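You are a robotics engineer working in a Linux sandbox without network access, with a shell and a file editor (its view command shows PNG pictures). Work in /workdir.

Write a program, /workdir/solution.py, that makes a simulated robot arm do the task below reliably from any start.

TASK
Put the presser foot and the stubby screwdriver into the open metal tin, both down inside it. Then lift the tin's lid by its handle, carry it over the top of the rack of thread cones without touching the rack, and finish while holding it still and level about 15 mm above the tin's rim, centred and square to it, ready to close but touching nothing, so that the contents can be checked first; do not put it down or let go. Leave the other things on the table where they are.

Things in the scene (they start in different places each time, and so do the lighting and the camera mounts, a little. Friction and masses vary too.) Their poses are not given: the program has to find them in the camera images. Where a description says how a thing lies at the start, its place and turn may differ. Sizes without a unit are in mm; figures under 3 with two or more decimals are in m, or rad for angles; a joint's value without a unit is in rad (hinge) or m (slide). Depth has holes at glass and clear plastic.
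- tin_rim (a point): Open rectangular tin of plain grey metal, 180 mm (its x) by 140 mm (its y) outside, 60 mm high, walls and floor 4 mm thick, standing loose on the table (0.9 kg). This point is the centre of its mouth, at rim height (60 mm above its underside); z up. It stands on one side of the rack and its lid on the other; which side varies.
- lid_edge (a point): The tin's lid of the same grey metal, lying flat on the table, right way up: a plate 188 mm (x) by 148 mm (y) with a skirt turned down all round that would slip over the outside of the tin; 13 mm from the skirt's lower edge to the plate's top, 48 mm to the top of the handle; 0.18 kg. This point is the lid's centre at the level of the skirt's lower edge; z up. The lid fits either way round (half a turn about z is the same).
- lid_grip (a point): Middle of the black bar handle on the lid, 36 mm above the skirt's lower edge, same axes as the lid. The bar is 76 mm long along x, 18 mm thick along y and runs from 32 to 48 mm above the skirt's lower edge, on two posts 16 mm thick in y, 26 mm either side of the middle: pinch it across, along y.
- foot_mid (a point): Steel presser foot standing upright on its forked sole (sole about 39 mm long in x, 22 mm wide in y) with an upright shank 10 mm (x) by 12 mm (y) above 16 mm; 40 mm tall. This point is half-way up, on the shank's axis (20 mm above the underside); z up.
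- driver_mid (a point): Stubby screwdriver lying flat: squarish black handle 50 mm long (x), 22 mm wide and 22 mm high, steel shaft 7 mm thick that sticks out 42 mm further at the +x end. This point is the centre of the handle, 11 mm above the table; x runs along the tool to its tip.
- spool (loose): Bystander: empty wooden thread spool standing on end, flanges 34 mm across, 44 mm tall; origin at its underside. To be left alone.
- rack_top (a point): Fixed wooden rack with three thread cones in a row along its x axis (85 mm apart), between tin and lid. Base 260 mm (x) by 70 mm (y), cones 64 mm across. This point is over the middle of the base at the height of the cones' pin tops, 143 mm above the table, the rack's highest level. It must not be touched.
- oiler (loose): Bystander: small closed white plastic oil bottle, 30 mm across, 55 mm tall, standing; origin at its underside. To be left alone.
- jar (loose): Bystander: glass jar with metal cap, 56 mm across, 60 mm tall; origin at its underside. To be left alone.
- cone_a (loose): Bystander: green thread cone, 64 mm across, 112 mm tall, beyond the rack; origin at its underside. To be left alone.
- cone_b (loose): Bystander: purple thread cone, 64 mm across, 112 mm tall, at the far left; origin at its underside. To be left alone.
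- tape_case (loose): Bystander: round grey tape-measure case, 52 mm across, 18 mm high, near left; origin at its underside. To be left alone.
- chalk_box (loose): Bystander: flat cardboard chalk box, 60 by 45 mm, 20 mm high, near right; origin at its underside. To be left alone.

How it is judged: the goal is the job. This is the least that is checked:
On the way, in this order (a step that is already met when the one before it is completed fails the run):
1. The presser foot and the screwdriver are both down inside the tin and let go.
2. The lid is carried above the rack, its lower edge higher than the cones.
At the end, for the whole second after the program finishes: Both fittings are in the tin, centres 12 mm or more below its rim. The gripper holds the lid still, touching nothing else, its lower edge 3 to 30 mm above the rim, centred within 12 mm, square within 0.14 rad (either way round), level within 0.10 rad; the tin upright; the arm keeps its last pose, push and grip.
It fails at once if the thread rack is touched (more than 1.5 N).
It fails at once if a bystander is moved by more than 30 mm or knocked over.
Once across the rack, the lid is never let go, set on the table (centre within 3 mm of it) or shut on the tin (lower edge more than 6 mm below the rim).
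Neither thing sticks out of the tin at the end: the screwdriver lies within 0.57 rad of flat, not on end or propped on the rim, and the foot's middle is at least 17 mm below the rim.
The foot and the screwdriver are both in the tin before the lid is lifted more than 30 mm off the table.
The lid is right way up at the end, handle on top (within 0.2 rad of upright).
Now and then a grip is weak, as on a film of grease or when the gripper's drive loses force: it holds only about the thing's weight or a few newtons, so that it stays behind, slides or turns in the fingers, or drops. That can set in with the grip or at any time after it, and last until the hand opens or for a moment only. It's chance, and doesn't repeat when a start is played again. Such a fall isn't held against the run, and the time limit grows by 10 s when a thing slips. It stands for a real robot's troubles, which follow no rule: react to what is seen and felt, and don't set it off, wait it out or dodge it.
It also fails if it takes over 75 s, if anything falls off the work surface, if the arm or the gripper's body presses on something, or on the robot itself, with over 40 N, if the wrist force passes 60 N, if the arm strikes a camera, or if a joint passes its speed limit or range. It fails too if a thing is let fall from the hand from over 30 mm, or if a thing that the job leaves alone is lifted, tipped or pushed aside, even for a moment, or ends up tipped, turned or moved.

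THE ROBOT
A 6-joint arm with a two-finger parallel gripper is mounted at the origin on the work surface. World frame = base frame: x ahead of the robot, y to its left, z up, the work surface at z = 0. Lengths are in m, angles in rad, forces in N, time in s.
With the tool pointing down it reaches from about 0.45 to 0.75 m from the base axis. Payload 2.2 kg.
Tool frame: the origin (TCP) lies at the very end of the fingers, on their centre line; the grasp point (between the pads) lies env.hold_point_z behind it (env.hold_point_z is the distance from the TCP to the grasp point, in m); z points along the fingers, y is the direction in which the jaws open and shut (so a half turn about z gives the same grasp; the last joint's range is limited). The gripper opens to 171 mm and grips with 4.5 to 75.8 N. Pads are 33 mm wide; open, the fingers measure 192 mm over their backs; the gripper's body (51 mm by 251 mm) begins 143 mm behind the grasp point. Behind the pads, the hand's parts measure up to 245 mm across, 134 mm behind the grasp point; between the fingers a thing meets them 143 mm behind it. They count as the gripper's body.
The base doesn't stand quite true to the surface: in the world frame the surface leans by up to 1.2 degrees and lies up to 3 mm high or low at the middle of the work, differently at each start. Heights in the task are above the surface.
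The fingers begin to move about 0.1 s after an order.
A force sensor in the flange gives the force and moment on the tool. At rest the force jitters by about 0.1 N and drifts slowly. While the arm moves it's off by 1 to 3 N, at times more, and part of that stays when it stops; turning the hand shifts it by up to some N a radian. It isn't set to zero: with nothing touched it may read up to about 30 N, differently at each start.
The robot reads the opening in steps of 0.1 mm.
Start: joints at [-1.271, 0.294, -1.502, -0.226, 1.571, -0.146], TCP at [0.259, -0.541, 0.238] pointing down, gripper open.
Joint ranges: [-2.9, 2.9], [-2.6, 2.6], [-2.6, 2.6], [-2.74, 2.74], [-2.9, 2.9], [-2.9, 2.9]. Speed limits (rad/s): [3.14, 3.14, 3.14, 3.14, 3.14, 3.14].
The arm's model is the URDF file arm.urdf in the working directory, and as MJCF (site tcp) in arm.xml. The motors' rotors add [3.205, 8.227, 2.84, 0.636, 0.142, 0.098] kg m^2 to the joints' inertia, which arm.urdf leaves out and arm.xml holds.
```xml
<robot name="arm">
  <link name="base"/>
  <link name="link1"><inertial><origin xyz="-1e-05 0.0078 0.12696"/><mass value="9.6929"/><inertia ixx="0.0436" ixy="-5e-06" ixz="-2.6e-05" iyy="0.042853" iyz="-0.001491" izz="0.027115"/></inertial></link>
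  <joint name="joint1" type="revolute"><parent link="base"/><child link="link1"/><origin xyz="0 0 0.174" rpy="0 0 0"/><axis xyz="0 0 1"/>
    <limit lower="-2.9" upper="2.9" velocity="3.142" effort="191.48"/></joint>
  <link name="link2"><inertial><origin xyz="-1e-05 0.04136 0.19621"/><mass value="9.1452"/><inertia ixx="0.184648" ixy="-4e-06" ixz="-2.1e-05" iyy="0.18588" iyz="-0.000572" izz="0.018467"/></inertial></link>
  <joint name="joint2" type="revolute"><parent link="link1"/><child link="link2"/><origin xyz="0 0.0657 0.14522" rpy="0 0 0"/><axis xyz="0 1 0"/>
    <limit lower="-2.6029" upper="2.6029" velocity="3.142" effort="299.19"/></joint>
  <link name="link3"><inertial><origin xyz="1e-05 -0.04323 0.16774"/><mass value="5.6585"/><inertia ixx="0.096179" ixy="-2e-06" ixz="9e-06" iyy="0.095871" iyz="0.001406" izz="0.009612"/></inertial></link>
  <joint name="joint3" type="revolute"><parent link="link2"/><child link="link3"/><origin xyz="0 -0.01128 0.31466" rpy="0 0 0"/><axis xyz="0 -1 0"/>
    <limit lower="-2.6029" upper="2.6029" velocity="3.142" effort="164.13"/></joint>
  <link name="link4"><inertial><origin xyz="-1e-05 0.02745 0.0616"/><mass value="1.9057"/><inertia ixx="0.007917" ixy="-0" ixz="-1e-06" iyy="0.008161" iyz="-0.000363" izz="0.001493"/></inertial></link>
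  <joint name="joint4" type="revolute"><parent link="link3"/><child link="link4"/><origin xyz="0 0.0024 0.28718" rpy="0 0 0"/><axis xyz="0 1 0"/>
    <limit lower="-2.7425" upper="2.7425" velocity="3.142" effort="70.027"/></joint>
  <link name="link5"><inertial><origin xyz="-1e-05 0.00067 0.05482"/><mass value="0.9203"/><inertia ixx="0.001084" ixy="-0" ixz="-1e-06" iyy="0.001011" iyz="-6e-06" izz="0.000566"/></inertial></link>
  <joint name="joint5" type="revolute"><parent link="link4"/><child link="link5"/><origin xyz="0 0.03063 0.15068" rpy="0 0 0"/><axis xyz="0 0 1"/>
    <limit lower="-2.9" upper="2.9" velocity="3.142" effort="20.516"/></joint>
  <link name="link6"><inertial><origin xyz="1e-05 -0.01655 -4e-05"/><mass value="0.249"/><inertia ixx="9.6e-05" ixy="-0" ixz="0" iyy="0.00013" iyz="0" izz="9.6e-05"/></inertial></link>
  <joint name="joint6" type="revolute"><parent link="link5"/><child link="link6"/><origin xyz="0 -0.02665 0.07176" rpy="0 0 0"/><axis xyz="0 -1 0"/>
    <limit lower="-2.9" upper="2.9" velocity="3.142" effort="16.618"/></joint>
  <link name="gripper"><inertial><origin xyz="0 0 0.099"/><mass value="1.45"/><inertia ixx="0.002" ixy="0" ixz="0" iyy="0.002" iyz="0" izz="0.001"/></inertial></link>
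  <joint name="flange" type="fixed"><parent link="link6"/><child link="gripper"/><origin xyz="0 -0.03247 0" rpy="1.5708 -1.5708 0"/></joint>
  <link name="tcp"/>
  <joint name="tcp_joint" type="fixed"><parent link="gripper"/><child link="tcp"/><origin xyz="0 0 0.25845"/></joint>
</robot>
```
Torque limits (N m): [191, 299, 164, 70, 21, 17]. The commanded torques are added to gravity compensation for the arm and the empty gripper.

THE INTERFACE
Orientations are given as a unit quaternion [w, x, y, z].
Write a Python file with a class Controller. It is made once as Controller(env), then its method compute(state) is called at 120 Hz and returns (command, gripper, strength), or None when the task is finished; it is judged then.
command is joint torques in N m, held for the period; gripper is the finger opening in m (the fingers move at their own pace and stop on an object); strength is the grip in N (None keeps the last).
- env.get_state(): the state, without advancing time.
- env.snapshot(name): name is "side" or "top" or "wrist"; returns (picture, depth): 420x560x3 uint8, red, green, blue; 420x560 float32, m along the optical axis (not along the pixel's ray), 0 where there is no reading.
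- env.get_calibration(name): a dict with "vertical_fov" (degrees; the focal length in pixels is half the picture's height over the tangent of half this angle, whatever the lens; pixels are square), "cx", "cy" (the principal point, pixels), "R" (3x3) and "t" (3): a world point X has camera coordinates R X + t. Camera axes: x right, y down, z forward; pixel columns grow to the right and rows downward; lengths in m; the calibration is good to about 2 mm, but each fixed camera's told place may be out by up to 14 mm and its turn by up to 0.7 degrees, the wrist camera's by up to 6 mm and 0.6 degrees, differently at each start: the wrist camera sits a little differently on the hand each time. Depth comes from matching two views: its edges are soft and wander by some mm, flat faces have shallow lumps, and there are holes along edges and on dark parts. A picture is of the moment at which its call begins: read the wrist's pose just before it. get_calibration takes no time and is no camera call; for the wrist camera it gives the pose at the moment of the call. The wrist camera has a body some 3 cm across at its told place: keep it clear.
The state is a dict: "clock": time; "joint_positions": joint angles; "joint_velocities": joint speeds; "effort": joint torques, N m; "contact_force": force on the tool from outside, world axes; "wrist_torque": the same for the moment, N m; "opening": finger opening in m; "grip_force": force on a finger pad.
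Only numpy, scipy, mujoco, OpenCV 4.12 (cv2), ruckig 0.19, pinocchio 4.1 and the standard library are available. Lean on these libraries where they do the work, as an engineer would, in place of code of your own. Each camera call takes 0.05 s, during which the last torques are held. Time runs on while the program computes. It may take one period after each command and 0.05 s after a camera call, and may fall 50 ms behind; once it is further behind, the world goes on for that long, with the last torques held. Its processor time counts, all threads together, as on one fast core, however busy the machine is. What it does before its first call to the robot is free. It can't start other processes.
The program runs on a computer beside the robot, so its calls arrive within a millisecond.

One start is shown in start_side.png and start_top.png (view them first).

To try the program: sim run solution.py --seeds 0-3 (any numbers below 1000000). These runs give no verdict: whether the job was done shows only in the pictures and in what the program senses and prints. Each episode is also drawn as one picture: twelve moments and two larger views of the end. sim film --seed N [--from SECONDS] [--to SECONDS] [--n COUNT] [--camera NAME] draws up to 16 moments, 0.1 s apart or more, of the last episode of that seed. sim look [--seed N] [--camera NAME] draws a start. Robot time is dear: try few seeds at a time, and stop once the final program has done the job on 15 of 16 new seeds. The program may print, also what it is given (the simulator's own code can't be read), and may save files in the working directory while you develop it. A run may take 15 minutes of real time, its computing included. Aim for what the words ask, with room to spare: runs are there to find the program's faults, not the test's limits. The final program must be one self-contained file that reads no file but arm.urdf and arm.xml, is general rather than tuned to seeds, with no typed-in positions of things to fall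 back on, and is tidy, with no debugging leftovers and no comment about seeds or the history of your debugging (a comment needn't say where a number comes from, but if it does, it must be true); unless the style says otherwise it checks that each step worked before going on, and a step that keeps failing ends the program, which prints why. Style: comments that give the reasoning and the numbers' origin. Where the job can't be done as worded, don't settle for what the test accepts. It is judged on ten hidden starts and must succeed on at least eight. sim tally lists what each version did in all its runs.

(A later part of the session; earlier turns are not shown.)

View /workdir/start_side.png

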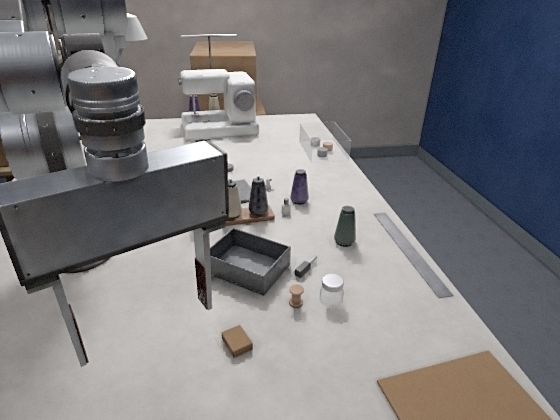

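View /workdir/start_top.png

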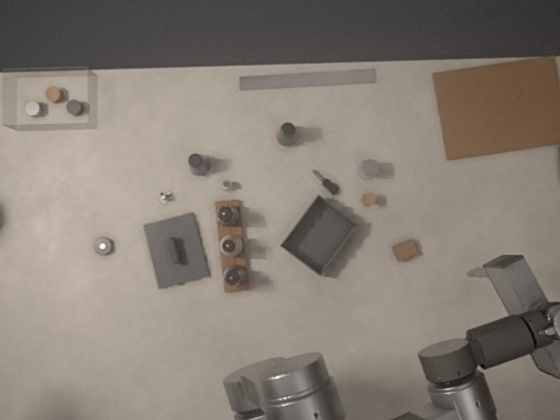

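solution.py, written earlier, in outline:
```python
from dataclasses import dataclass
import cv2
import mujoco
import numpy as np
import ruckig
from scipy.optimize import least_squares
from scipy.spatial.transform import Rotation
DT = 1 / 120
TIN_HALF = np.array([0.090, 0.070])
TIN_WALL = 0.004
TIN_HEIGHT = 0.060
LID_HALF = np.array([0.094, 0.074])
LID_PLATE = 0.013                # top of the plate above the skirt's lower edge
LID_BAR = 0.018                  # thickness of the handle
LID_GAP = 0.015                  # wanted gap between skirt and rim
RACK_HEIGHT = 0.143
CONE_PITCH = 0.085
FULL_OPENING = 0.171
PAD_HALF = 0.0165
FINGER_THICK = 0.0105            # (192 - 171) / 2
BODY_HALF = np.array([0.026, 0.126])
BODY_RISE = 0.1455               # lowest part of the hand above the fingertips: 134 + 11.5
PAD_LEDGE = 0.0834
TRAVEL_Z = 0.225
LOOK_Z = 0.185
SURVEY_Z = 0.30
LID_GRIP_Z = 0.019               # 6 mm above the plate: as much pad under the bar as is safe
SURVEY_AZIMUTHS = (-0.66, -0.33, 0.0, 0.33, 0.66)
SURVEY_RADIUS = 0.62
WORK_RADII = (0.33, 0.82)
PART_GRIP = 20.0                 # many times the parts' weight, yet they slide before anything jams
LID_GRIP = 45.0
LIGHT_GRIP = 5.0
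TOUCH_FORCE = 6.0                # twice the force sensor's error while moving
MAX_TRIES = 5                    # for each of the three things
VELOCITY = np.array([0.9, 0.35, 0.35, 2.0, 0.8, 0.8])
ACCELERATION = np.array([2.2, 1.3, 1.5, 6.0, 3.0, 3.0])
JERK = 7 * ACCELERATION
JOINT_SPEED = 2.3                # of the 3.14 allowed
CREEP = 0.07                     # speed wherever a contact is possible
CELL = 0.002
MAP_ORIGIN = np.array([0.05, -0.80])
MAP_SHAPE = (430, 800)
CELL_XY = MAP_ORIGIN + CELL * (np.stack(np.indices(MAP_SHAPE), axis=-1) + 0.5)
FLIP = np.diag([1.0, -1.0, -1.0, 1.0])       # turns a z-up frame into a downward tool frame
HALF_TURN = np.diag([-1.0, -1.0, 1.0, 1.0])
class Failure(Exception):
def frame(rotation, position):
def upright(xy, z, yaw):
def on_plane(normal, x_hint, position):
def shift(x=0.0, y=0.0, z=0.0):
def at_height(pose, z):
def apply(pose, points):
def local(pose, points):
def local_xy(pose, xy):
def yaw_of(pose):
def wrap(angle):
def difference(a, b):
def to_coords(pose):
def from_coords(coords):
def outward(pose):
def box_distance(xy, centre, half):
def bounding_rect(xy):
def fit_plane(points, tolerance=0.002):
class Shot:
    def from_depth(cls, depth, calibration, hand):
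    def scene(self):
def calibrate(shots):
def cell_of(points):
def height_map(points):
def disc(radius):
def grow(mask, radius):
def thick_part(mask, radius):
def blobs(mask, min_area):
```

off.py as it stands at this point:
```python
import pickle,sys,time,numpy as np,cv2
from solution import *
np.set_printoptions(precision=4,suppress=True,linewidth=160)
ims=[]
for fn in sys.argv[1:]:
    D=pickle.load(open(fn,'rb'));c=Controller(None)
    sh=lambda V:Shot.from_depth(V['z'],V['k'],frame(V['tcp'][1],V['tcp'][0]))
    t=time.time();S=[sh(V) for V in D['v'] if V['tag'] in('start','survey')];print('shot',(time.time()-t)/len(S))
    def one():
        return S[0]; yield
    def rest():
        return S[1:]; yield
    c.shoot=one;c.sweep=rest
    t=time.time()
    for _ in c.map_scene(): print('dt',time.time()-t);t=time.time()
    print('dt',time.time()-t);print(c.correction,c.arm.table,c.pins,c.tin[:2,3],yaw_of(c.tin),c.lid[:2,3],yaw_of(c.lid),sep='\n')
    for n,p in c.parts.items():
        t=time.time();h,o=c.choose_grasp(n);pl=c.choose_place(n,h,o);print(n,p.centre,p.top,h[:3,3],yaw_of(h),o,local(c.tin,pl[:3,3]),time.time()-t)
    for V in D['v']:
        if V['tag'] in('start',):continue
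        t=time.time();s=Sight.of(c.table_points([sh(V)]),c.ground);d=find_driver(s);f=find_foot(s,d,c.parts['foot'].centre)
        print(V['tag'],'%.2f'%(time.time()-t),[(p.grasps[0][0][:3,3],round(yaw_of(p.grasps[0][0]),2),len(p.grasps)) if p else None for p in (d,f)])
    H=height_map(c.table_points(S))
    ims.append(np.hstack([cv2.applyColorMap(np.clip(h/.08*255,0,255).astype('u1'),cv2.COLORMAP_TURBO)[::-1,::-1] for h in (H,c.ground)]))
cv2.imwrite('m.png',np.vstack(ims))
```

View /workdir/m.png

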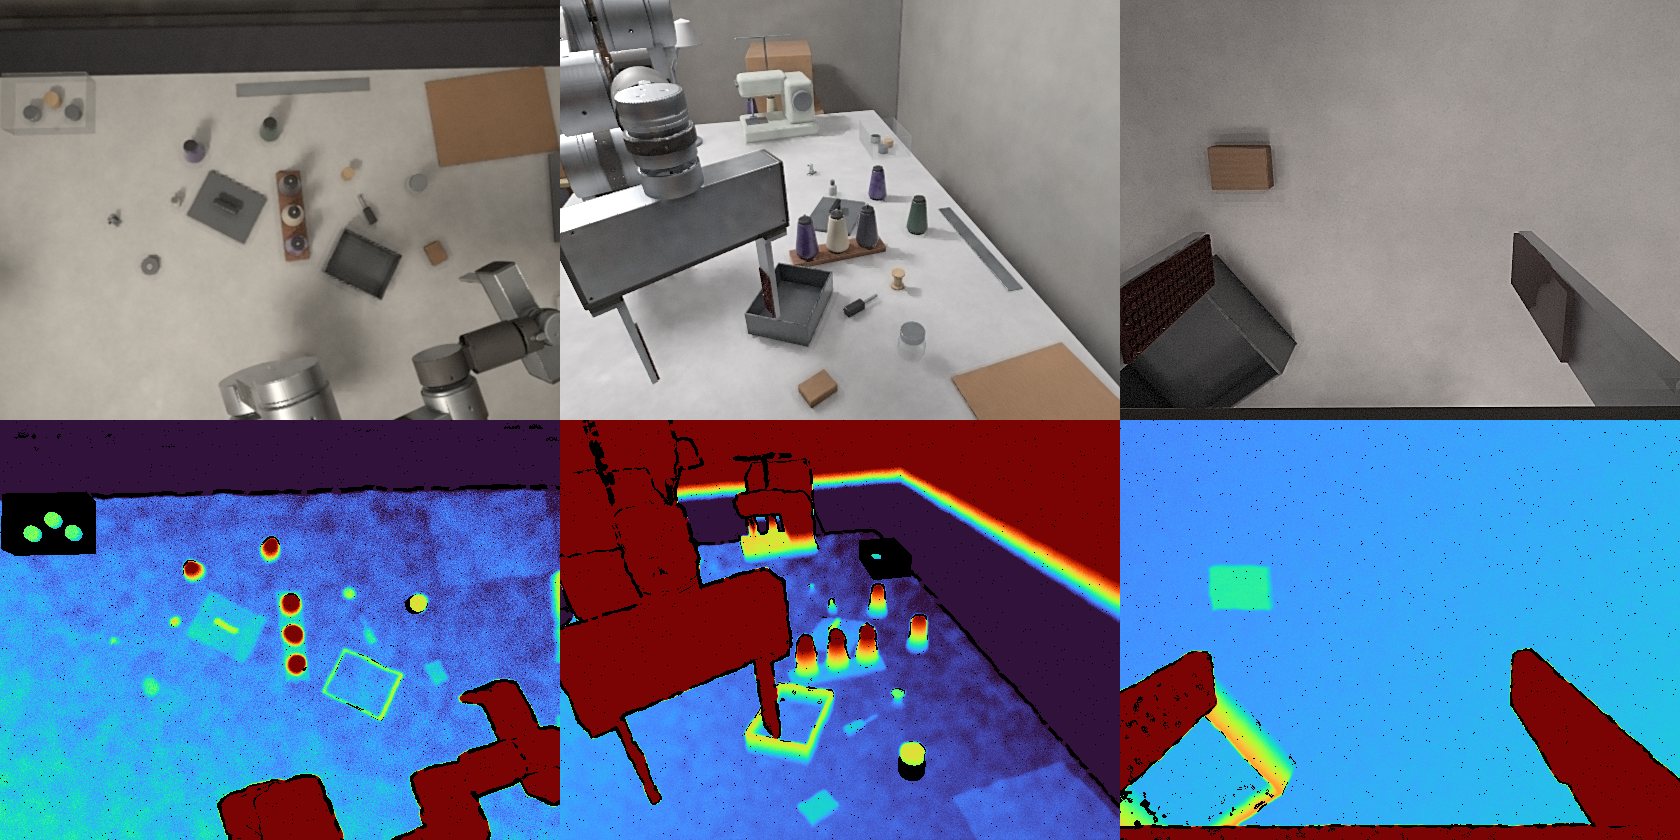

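```bash
cd /workdir; sed -i "s/if V\['tag'\] in('start','survey')\]/if V['tag'] in('start','survey') or (V['tag']=='cal' and 's_' in fn)]/" off.py; python off.py data/s_271094.pkl data/t_271094.pkl
```

View /workdir/m.png

```text
shot 0.015069156885147095
dt 0.20022797584533691
dt 0.30967140197753906
dt 0.367938756942749
dt 0.8136451244354248
[[ 1.     -0.003   0.0031  0.0028]
 [ 0.003   1.      0.0019  0.0039]
 [-0.0031 -0.0019  1.      0.0015]
 [ 0.      0.      0.      1.    ]]
[[ 0.9999  0.      0.017   0.0001]
 [-0.      1.      0.0011  0.    ]
 [-0.017  -0.0011  0.9999  0.0079]
 [ 0.      0.      0.      1.    ]]
[[ 0.5985 -0.0711]
 [ 0.5139 -0.0788]
 [ 0.4299 -0.0863]]
[ 0.3711 -0.2711]
1.0968711241278593
[0.5422 0.1105]
1.0743736453822568
screwdriver [ 0.5278 -0.2949] 0.02268123584207154 [ 0.515  -0.3014  0.0052] 0.4629772064153116 0.041999999999999996 [-0.0144  0.016   0.0102] 0.047257184982299805
foot [0.5061 0.4431] 0.039181845736009684 [0.5105 0.4394 0.017 ] -0.6824763083297009 0.032 [ 0.0001 -0.0263  0.022 ] 0.04279661178588867
survey 0.23 [(array([ 0.5153, -0.3011,  0.0049]), np.float64(0.47), 10), (array([ 0.4344, -0.2827,  0.021 ]), np.float64(2.7), 6)]
survey 0.09 [None, (array([ 0.4532, -0.2225,  0.021 ]), np.float64(-2.07), 6)]
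survey 0.06 [None, (array([0.5123, 0.4378, 0.003 ]), np.float64(0.11), 12)]
survey 0.10 [None, (array([0.5105, 0.4395, 0.017 ]), np.float64(2.37), 6)]
cal 0.06 [None, None]
cal 0.05 [None, None]
cal 0.19 [(array([ 0.5153, -0.3012,  0.0052]), np.float64(0.46), 10), None]
cal 0.19 [(array([ 0.5149, -0.3014,  0.0049]), np.float64(0.46), 10), None]
low 0.23 [(array([ 0.5207, -0.2983,  0.0053]), np.float64(0.47), 10), (array([ 0.4098, -0.3267,  0.021 ]), np.float64(2.77), 6)]
low 0.06 [None, (array([ 0.622 , -0.2734,  0.003 ]), np.float64(2.67), 12)]
low 0.08 [None, (array([0.5102, 0.4394, 0.017 ]), np.float64(-2.26), 6)]
closed 0.09 [None, (array([0.5105, 0.439 , 0.017 ]), np.float64(-2.24), 6)]
shot 0.009020050366719564
dt 0.07712864875793457
dt 0.1076664924621582
Traceback (most recent call last):
  File "/workdir/off.py", line 15, in <module>
    for _ in c.map_scene(): print('dt',time.time()-t);t=time.time()
             ~~~~~~~~~~~^^
  File "/workdir/solution.py", line 770, in map_scene
    self.pins = find_rack_pins(heights)
                ~~~~~~~~~~~~~~^^^^^^^^^
  File "/workdir/solution.py", line 298, in find_rack_pins
    raise Failure("the rack's three cones were not found")
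solution.Failure: the rack's three cones were not found
```

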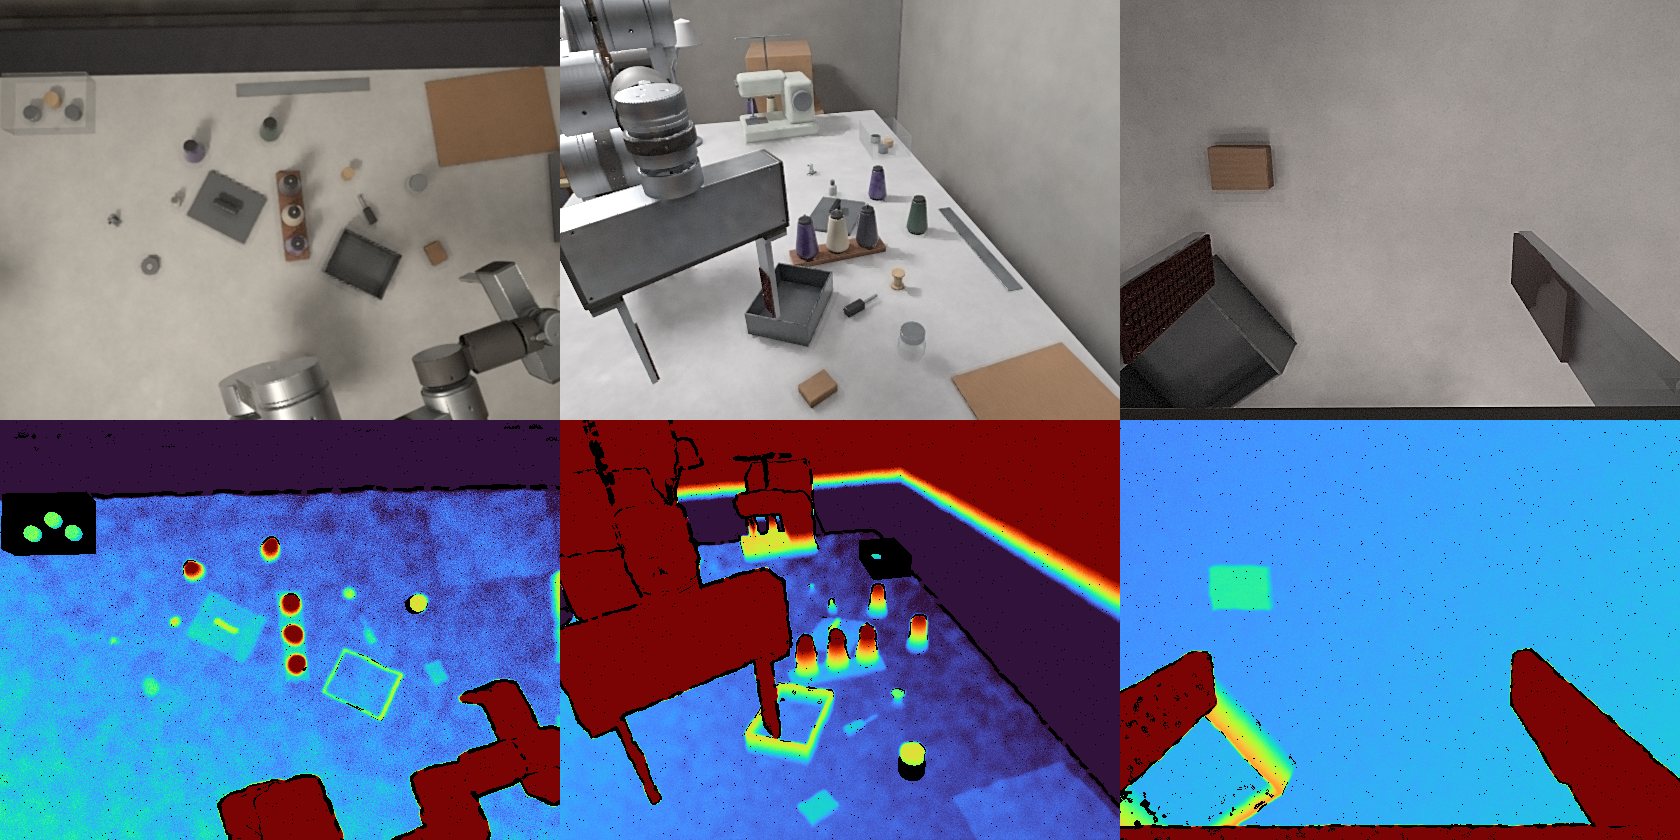

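```bash
cd /workdir; cat > off2.py <<'E'
import pickle,sys,time,numpy as np,cv2
from solution import *
ims=[]
for fn in sys.argv[1:]:
    D=pickle.load(open(fn,'rb'));c=Controller(None)
    sh=lambda V:Shot.from_depth(V['z'],V['k'],frame(V['tcp'][1],V['tcp'][0]))
    S=[sh(V) for V in D['v'] if V['tag'] in('start','survey')]
    c.correction,c.arm.table=calibrate(S);h=height_map(c.table_points(S))
    ims.append(cv2.resize(cv2.applyColorMap(np.clip(h/.15*255,0,255).astype('u1'),cv2.COLORMAP_TURBO)[::-1,::-1][20:330,100:700],None,fx=2.5,fy=2.5,interpolation=0))
cv2.imwrite('m.png',np.vstack(ims))
E
python off2.py data/s_271094.pkl data/t_271094.pkl
```

View /workdir/m.png

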